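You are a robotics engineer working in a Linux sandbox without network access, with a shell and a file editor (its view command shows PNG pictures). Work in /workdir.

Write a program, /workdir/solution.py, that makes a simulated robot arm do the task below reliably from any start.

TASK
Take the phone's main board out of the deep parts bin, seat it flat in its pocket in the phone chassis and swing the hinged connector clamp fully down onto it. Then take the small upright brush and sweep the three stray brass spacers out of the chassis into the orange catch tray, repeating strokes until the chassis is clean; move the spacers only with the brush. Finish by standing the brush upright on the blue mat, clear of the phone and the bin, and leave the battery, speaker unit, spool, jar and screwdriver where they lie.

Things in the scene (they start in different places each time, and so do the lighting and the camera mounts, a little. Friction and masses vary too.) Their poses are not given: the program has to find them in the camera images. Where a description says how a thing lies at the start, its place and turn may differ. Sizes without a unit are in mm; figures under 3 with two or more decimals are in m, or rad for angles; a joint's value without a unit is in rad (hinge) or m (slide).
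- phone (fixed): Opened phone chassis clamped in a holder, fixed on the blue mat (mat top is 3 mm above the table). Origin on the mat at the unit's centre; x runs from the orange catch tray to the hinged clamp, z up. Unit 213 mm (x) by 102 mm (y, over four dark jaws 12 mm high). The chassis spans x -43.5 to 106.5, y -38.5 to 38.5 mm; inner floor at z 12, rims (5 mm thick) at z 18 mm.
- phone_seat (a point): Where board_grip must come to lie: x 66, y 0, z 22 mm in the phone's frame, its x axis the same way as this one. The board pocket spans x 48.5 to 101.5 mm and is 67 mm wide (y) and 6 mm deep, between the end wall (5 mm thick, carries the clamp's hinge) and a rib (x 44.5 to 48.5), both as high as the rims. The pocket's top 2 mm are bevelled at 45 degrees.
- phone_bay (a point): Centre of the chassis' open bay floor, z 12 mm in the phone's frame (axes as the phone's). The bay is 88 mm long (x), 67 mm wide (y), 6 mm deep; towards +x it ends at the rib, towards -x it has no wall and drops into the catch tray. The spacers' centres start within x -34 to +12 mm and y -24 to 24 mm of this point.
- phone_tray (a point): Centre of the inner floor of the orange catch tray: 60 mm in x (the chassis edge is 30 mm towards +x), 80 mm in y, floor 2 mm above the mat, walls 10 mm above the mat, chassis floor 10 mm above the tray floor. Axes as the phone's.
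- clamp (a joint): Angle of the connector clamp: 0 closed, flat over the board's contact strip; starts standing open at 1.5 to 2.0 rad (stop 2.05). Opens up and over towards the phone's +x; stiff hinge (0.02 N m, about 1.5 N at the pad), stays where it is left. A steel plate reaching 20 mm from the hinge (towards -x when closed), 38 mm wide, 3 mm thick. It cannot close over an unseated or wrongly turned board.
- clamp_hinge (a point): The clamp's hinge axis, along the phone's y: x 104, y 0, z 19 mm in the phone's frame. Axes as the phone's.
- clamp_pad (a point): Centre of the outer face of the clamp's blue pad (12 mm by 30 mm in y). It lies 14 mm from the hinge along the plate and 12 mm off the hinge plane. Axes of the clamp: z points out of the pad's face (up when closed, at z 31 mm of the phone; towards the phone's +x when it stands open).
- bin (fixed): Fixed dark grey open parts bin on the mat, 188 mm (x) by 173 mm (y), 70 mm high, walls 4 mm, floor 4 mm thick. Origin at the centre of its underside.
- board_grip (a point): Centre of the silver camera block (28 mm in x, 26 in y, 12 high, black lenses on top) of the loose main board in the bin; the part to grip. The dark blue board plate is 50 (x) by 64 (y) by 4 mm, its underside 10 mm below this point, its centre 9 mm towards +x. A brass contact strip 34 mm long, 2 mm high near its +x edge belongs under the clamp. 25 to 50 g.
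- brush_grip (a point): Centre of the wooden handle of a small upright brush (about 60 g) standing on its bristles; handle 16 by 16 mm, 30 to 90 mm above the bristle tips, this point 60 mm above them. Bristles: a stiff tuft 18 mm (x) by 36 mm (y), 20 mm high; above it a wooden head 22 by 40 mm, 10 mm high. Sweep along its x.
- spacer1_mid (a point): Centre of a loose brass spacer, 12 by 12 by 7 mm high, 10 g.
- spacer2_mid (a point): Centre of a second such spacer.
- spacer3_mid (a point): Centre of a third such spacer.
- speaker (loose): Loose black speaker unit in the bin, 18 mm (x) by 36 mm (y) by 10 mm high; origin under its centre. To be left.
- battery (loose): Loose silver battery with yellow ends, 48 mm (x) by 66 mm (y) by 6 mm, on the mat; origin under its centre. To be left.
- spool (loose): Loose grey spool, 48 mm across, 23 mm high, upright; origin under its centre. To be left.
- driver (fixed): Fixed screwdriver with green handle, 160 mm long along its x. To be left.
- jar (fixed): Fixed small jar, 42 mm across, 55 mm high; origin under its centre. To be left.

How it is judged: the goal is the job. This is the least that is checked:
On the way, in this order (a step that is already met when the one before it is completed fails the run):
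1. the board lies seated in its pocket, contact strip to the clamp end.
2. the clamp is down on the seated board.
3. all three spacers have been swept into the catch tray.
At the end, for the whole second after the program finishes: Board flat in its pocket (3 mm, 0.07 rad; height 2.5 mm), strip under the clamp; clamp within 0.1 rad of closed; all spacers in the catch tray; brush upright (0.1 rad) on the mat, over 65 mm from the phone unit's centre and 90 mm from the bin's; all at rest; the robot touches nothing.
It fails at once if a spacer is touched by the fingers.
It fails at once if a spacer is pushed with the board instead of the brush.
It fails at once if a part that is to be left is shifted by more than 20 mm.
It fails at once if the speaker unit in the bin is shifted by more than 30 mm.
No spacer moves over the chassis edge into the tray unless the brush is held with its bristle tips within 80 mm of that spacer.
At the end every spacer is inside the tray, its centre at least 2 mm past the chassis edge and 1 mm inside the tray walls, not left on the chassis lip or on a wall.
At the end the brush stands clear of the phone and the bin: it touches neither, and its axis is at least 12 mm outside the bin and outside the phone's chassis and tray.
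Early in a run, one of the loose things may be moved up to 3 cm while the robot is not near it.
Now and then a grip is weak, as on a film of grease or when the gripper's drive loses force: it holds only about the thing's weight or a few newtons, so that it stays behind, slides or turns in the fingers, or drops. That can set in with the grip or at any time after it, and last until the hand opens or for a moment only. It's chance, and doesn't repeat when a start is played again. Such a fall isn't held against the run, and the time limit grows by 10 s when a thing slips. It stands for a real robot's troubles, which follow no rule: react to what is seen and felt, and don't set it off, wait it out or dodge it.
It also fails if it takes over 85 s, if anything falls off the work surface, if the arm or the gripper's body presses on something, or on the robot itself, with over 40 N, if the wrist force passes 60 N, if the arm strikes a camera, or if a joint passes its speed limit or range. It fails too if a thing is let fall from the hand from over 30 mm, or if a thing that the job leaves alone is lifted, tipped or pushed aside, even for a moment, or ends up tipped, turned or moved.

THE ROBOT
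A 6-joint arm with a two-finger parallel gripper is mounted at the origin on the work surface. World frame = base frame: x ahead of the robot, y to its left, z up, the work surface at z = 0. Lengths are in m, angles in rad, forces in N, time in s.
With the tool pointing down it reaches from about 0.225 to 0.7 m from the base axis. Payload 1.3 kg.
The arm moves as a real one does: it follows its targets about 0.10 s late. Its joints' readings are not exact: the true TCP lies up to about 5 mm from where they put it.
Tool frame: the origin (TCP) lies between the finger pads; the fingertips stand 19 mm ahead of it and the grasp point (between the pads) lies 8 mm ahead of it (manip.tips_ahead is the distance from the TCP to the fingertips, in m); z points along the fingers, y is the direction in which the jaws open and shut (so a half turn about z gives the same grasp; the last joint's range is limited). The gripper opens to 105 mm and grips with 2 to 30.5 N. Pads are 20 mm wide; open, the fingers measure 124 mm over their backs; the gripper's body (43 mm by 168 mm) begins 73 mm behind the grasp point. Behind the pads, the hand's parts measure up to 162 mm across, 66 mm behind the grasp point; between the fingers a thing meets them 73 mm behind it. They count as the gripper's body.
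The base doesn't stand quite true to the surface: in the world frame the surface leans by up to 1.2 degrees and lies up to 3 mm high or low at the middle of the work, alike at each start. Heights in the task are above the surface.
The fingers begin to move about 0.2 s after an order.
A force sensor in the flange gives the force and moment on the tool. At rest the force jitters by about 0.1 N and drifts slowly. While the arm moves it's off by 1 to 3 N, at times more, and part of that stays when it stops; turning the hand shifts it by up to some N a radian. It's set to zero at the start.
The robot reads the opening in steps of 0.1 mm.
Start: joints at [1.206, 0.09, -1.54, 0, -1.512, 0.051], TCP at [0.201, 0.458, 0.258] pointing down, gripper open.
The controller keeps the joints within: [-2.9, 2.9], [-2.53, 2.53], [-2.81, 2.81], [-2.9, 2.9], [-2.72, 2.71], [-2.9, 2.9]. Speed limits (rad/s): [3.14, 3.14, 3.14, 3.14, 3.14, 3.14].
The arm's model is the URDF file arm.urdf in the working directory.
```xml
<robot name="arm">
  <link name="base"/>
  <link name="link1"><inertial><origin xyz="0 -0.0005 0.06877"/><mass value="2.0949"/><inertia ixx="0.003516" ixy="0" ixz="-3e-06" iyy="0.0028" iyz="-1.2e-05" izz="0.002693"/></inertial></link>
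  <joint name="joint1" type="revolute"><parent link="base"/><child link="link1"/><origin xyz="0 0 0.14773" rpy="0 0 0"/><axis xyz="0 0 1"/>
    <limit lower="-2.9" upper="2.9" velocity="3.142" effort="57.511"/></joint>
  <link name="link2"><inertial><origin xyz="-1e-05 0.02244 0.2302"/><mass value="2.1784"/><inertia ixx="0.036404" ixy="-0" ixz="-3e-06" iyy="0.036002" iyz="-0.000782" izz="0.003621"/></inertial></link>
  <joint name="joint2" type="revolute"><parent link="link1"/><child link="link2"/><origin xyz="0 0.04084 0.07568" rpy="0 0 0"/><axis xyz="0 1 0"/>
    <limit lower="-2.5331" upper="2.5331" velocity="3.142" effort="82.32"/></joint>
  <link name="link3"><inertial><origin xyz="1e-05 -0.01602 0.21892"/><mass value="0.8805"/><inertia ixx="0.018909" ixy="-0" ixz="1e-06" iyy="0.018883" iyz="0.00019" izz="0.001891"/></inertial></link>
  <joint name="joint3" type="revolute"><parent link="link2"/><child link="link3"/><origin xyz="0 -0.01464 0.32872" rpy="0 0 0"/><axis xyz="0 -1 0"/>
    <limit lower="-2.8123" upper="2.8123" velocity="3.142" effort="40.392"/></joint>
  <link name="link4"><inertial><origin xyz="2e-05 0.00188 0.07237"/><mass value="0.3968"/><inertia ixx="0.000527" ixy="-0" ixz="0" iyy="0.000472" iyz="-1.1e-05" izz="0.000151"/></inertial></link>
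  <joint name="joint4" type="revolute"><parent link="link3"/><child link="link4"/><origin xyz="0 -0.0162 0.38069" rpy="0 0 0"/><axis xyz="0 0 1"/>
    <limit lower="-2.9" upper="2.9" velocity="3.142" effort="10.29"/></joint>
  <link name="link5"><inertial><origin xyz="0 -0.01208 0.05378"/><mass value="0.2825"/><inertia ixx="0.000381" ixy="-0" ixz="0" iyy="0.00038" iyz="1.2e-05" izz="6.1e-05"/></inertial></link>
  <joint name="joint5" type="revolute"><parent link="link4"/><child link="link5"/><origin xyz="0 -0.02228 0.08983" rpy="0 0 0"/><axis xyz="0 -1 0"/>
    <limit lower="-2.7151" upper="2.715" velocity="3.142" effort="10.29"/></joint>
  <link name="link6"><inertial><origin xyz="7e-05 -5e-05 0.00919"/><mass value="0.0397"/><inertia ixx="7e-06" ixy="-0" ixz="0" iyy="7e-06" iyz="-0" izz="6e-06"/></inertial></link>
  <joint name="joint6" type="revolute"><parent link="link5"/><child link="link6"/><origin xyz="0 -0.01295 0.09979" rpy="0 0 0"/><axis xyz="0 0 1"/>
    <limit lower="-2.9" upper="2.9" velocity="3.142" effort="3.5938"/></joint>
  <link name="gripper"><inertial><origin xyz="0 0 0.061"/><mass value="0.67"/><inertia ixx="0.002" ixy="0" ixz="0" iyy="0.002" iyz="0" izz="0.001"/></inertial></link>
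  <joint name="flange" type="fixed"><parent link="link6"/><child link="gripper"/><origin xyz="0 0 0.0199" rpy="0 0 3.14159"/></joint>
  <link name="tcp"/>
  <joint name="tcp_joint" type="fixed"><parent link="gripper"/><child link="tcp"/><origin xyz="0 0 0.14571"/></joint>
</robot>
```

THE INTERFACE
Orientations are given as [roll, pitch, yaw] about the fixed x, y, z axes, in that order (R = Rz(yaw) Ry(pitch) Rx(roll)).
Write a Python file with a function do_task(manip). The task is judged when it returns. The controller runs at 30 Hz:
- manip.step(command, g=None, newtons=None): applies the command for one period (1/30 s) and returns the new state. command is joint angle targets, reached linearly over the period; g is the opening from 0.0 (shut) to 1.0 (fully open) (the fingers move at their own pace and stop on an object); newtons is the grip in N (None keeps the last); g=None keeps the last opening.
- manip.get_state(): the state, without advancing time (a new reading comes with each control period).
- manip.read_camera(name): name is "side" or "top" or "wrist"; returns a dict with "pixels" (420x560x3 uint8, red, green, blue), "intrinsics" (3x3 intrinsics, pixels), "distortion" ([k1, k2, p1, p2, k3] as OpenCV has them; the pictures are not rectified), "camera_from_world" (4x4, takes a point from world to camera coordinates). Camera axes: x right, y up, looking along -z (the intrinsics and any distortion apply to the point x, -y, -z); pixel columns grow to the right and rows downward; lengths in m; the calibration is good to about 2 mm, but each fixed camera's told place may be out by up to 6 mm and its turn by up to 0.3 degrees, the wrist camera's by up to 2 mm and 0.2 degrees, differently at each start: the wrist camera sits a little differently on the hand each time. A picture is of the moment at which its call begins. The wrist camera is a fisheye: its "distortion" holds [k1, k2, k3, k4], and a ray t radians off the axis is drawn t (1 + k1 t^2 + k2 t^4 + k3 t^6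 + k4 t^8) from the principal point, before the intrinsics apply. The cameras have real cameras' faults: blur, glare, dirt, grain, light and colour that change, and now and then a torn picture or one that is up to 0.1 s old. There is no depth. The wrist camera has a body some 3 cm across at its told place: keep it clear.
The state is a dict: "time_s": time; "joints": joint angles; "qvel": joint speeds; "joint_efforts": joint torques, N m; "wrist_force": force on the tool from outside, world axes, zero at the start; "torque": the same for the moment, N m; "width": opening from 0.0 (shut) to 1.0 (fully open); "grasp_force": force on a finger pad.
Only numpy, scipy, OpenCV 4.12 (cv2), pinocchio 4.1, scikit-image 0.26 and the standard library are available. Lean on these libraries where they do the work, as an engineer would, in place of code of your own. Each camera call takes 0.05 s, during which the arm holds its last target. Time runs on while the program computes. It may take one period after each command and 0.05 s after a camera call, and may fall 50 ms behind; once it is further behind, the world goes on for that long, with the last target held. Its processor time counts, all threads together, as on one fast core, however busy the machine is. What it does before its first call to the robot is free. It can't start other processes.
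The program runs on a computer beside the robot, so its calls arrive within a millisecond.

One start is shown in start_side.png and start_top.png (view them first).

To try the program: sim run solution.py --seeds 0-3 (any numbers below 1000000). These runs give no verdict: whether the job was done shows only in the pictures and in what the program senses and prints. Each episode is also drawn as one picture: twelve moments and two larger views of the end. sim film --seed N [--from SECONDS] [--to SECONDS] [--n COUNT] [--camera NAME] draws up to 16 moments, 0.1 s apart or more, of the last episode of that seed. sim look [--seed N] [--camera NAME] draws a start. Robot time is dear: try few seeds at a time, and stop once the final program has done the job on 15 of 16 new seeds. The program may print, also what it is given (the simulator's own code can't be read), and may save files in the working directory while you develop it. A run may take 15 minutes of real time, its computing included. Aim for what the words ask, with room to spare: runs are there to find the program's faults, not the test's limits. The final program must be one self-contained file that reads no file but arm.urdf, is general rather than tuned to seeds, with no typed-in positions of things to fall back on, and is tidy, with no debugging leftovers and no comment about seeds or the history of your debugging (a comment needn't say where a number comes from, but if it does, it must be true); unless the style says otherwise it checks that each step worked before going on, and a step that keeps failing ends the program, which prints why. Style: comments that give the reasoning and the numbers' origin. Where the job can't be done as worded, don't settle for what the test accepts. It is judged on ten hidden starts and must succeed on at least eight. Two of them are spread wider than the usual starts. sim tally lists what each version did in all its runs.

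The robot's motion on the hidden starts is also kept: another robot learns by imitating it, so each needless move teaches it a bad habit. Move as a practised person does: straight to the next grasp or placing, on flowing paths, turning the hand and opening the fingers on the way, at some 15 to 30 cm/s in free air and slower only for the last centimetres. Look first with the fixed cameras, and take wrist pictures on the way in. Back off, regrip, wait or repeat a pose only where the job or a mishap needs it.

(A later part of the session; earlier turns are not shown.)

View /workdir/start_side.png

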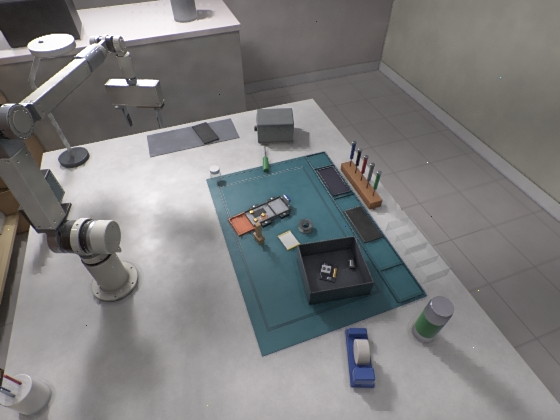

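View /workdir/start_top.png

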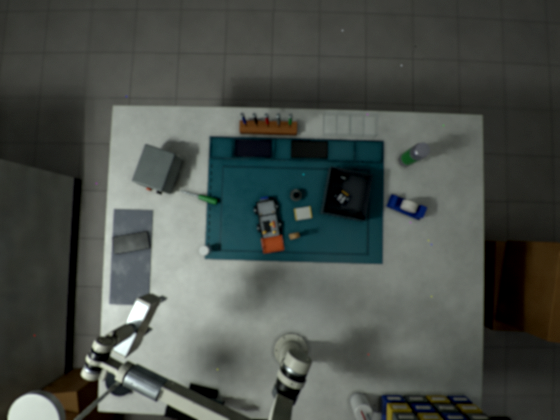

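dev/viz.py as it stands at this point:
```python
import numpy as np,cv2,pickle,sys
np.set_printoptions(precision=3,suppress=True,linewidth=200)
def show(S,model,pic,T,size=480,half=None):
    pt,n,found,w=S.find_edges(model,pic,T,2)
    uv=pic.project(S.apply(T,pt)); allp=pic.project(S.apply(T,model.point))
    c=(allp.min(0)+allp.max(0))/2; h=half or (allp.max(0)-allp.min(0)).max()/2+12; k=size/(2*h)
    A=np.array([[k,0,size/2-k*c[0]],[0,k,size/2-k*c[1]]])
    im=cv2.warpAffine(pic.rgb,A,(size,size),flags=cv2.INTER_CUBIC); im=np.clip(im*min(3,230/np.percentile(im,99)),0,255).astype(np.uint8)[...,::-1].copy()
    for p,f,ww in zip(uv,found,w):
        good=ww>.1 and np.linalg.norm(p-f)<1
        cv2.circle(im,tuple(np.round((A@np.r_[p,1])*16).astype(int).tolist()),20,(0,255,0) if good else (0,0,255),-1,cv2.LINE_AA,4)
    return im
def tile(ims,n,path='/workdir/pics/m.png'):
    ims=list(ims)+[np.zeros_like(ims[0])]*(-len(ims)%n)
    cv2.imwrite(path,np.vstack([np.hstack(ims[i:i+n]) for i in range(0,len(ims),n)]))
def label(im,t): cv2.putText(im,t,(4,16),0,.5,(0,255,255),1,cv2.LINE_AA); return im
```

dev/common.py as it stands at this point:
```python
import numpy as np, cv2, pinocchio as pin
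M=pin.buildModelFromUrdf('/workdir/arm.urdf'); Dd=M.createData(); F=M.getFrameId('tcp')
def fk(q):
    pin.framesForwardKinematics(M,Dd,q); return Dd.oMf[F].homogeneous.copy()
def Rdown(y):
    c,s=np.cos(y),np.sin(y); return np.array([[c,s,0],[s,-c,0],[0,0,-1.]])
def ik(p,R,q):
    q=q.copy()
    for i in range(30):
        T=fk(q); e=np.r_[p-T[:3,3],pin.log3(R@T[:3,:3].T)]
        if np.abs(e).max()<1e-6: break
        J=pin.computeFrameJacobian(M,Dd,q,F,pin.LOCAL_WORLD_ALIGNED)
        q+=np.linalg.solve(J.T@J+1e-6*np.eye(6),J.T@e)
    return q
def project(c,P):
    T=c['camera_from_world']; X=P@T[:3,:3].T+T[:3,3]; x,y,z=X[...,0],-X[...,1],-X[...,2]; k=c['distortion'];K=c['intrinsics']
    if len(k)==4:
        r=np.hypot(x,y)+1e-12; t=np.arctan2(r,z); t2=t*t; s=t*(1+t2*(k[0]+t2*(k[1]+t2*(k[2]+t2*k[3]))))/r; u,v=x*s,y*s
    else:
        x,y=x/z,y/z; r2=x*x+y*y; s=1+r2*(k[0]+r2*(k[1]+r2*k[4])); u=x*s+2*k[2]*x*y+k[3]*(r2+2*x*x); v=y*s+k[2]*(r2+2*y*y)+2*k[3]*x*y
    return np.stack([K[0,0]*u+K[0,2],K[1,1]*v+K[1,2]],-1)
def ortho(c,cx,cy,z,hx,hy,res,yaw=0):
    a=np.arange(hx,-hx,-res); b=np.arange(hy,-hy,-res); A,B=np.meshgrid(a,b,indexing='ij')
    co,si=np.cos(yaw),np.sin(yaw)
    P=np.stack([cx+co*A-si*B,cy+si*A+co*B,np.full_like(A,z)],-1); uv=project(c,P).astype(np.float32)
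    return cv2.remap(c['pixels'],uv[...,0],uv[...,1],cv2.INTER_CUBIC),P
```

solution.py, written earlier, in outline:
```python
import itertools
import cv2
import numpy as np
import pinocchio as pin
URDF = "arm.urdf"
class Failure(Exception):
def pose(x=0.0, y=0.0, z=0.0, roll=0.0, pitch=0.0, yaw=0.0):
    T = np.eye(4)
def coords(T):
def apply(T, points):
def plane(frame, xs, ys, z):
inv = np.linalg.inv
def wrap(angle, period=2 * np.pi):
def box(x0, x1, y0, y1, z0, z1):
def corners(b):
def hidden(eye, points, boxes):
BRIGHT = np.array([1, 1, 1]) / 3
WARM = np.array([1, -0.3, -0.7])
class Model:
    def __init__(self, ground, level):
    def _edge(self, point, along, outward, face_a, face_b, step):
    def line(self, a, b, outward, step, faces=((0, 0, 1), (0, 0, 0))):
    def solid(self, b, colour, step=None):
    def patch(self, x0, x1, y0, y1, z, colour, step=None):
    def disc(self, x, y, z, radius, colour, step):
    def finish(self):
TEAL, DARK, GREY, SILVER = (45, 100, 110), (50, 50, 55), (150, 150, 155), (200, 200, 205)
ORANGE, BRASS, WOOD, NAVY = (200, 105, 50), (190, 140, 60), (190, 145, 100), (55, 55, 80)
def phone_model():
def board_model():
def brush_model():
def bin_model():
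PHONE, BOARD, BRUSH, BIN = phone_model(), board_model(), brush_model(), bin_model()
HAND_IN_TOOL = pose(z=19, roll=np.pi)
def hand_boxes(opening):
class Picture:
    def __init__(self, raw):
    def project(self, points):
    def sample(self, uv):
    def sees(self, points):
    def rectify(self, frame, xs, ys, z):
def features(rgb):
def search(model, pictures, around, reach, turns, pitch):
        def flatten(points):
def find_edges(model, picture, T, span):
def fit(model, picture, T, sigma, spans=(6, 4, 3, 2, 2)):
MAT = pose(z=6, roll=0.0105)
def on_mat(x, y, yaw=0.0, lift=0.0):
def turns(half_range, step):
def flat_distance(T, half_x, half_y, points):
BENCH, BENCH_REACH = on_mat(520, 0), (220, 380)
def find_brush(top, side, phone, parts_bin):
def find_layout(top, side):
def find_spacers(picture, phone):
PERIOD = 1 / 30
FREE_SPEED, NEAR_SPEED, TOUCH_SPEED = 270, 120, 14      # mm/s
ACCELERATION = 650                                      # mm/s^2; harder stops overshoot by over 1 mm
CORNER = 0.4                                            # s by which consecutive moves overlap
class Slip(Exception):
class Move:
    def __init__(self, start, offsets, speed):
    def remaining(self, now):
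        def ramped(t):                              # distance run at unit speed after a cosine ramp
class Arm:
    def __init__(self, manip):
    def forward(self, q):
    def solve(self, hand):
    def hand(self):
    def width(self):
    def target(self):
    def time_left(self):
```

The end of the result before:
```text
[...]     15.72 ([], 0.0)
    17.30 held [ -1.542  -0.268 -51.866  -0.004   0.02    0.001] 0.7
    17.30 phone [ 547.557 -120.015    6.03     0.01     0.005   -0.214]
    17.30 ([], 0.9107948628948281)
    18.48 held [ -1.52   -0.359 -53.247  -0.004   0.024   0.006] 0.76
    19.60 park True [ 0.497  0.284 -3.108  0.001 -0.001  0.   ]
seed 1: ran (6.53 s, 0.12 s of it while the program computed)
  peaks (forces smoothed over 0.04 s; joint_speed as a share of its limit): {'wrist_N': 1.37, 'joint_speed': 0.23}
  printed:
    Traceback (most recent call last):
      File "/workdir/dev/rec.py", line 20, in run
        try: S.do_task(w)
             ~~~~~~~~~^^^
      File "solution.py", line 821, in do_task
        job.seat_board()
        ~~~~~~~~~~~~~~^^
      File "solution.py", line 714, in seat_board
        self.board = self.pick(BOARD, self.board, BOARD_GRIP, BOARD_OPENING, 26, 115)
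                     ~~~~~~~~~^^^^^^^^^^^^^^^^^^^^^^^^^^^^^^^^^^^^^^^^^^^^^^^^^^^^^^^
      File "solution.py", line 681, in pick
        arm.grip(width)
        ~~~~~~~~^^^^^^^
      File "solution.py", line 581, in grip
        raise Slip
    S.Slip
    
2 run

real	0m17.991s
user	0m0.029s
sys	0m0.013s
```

```bash
cd /workdir; wc -l solution.py; cat > dev/tr.py <<'E'
import sys; sys.path.insert(0,'dev'); sys.path.insert(0,'.')
from viz import *; import solution as S; from common import fk
D=pickle.load(open(f'data/run_{sys.argv[1]}.pkl','rb')); a,b=float(sys.argv[2]),float(sys.argv[3])
np.set_printoptions(precision=1)
for q,g,st in D['steps']:
    if a<=st['time_s']<=b: print('%.2f'%st['time_s'],fk(q)[:3,3]*1e3-[0,0,19],fk(st['joints'])[:3,3]*1e3-[0,0,19],st['wrist_force'],'%.0f %.1f %.1f'%(g*105,st['width']*105,st['grasp_force']))
E
cat > dev/fits.py <<'E'
import sys; sys.path.insert(0,'dev'); sys.path.insert(0,'.')
from viz import *; import solution as S
D=pickle.load(open(f'data/run_{sys.argv[1]}.pkl','rb')); ims=[]; a,b=(float(sys.argv[2]),float(sys.argv[3])) if len(sys.argv)>2 else (0,99)
for i,n,T0,(T,met),hand,bl in D['fits']:
    t=D['pics'][i][1]['time_s']
    if not a<=t<=b: continue
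    p=S.Picture(D['pics'][i][2]); p.hand=hand; p.blockers=bl
    print('%.2f'%t,n,S.coords(T),round(met,2)); ims.append(label(show(S,getattr(S,n),p,T,320),'%.2f %s %.2f'%(t,n,met)))
tile(ims,6)
E
python3 dev/fits.py 1; python3 dev/tr.py 1 3 6
```

View /workdir/pics/m.png

```text
825 solution.py
3.20 BOARD [ 579.087 -203.869   17.708    0.009    0.005   -0.546] 0.2
3.20 BOARD [ 584.366 -221.055   21.972    0.01     0.004   -0.348] 0.48
3.45 BOARD [ 579.454 -207.814   17.953    0.009    0.005   -0.51 ] 0.18
3.45 BOARD [ 586.423 -219.282   30.571    0.01     0.003   -0.341] 0.35
3.53 BOARD [ 584.779 -205.175   17.904    0.008    0.007   -0.714] 0.19
3.53 BOARD [ 586.649 -220.82    29.566    0.01     0.004   -0.387] 0.37
3.62 BOARD [ 580.12  -204.764   19.711    0.009    0.005   -0.49 ] 0.17
3.62 BOARD [ 586.524 -221.233   29.519    0.01     0.004   -0.385] 0.63
4.17 BOARD [ 584.328 -221.625   20.978    0.01     0.004   -0.384] 0.99
3.00 [508.7 -83.6 141. ] [495.  -63.5 145.3] [-10.1  -0.3  -0.4] 44 44.0 0.0
3.03 [512.8 -90.8 139.7] [499.1 -70.6 144. ] [-7.7 -0.1 -0.6] 44 44.0 0.0
3.07 [516.8 -97.9 138.5] [503.2 -77.7 142.8] [-9.9  0.3 -0.6] 44 44.0 0.0
3.10 [ 520.9 -105.   137.2] [507.2 -84.8 141.6] [-9.   0.1 -0.4] 44 44.0 0.0
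3.13 [ 525.  -112.2  135.9] [511.3 -91.9 140.4] [-10.3   0.7   1.2] 44 44.0 0.0
3.17 [ 529.  -119.3  134.7] [515.4 -99.  139.1] [-9.4  1.   0.3] 44 44.0 0.0
3.20 [ 536.1 -131.8  132.4] [ 519.4 -106.1  137.9] [-7.4  1.1 -1.7] 44 44.0 0.0
3.28 [ 543.2 -144.3  130.2] [ 530.5 -124.9  134.7] [-8.   0.6 -1. ] 44 44.0 0.0
3.32 [ 547.3 -151.4  128.9] [ 533.8 -130.7  133.5] [-10.5   2.   -0.9] 44 44.0 0.0
3.35 [ 551.3 -158.6  127.7] [ 537.7 -137.4  132.4] [-11.5   0.2  -0.9] 44 44.0 0.0
3.38 [ 555.4 -165.7  126.4] [ 542.  -144.7  131.2] [-10.1  -0.7  -0.6] 44 44.0 0.0
3.42 [ 559.4 -172.8  125.1] [ 546.3 -152.2  130.1] [-7.9  1.8  1.2] 44 44.0 0.0
3.45 [ 566.  -184.3  123.1] [ 550.5 -159.5  128.8] [-9.9  2.   1.2] 44 44.0 0.0
3.53 [ 573.4 -197.4  120.8] [ 561.2 -177.9  125.6] [-12.4   0.4  -1. ] 44 44.0 0.0
3.62 [ 577.8 -205.2  119.4] [ 568.9 -191.9  122.8] [-8.9  0.2 -1.8] 44 44.0 0.0
3.70 [ 579.2 -207.7  118.9] [ 574.4 -201.9  120.8] [-10.    0.8  -1.6] 44 44.0 0.0
3.73 [ 579.8 -208.7  118.8] [ 575.6 -204.3  120.2] [-9.8  2.2 -0.7] 44 44.0 0.0
3.77 [ 580.4 -209.9  118.8] [ 576.7 -206.1  119.8] [-10.3   3.   -1.1] 44 44.0 0.0
3.80 [ 581.3 -211.6  118.8] [ 577.7 -207.5  119.5] [-9.7  2.3 -0.3] 44 44.0 0.0
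3.83 [ 582.5 -213.9  118.7] [ 578.6 -208.8  119.4] [-10.6   2.4  -0.8] 44 44.0 0.0
3.87 [ 583.8 -216.2  118.2] [ 579.7 -210.2  119.3] [-11.    2.4  -0.8] 44 44.0 0.0
3.90 [ 584.9 -218.4  117. ] [ 580.9 -211.9  119.3] [-11.3   2.3  -0.2] 44 44.0 0.0
3.93 [ 585.8 -220.   114.9] [ 582.2 -214.   119.1] [-11.3   2.3  -1.7] 44 44.0 0.0
3.97 [ 586.3 -221.   111.7] [ 583.6 -216.1  118.6] [-10.5   2.   -1.8] 44 44.0 0.0
4.00 [ 586.5 -221.4  107.4] [ 584.4 -217.9  117.3] [-10.6   2.2  -0.4] 44 44.0 0.0
4.03 [ 586.5 -221.4  102.1] [ 585.3 -219.4  115.1] [-10.2   2.9  -0.1] 44 44.0 0.0
4.07 [ 586.5 -221.4   96. ] [ 586.1 -220.5  111.8] [-9.9  3.   0.1] 44 44.0 0.0
4.10 [ 586.5 -221.4   89.4] [ 587.3 -221.3  108.2] [-10.2   1.6   0.5] 44 44.0 0.0
4.13 [ 586.5 -221.4   82.8] [ 588.2 -221.8  103.5] [-9.4  1.7  1. ] 44 44.0 0.0
4.17 [ 586.5 -221.4   71.1] [ 588.5 -221.9   97.8] [-10.4   1.8   0.7] 44 44.0 0.0
4.25 [ 586.5 -221.4   59.4] [ 587.8 -221.6   79.9] [-10.6   0.4  -1.6] 44 44.0 0.0
4.28 [ 586.4 -221.4   52.5] [ 587.6 -221.6   74. ] [-10.2   2.2   0.1] 44 44.0 0.0
4.32 [ 586.1 -221.5   45.7] [ 587.9 -221.7   67.7] [-8.8  0.9  0.1] 44 44.0 0.0
4.35 [ 585.7 -221.6   39.3] [ 588.  -221.7   60.8] [-9.1  1.2  1.1] 44 44.0 0.0
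4.38 [ 585.2 -221.7   33.7] [ 587.8 -221.7   53.8] [-9.7  2.6  1.1] 44 44.0 0.0
4.42 [ 584.8 -221.7   29.3] [ 587.3 -221.6   46.9] [-9.5  0.6  0.2] 44 44.0 0.0
4.45 [ 584.5 -221.8   26.3] [ 586.6 -221.6   40.4] [-10.3   1.2   0.4] 44 44.0 0.0
4.48 [ 584.3 -221.8   24.6] [ 585.8 -221.5   34.9] [-9.6  2.  -0.1] 44 44.0 0.0
4.52 [ 584.3 -221.8   23.9] [ 585.1 -221.5   30.4] [-9.2  2.1 -0.2] 0 44.0 0.0
4.55 [ 584.3 -221.8   23.7] [ 584.6 -221.5   27.2] [-8.6  2.1  0.1] 0 44.0 0.0
4.58 [ 584.3 -221.8   23.7] [ 584.3 -221.5   25.3] [-9.8  1.2  0.2] 0 44.0 0.0
4.62 [ 584.3 -221.8   23.7] [ 584.3 -221.6   24.4] [-10.1   1.3   0.1] 0 44.0 0.0
4.65 [ 584.3 -221.8   23.7] [ 584.5 -221.7   24.3] [-9.9  0.8  0.4] 0 44.0 0.0
4.68 [ 584.3 -221.8   23.7] [ 584.7 -221.8   24.4] [-9.8  1.6  0.3] 0 44.0 0.0
4.72 [ 584.3 -221.8   23.7] [ 584.7 -221.8   24.3] [-10.2   1.8  -0.1] 0 41.4 0.0
4.75 [ 584.3 -221.8   23.7] [ 584.8 -221.9   24.3] [-9.9  1.9  0.5] 0 36.3 0.0
4.78 [ 584.3 -221.8   23.7] [ 584.8 -221.9   24.3] [-10.    1.8   0.1] 0 29.9 0.0
4.82 [ 584.3 -221.8   23.7] [ 584.8 -221.9   24.3] [-9.9  2.   0.2] 0 22.9 0.0
4.85 [ 584.3 -221.8   23.7] [ 584.8 -221.9   24.3] [-9.7  1.8  0.5] 0 15.6 0.0
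4.88 [ 584.3 -221.8   23.7] [ 584.8 -221.9   24.3] [-10.    1.6   0.2] 0 8.5 0.0
4.92 [ 584.3 -221.8   23.7] [ 584.8 -221.9   24.3] [-9.8  1.6  0.3] 0 4.2 0.0
4.95 [ 584.3 -221.8   23.7] [ 584.8 -222.    24.3] [-10.    1.3   0.4] 0 2.0 0.0
4.98 [ 584.3 -221.8   23.7] [ 584.8 -221.9   24.3] [-10.3   1.    0.6] 0 1.0 0.0
5.02 [ 584.3 -221.8   23.7] [ 584.8 -221.9   24.3] [-9.9  1.4  0.6] 0 0.6 0.0
5.05 [ 584.3 -221.8   23.7] [ 584.8 -221.9   24.2] [-10.2   1.5   0.6] 0 0.5 0.0
5.08 [ 584.3 -221.8   23.7] [ 584.7 -221.9   24.1] [-10.3   1.9   0.4] 0 0.5 0.0
```

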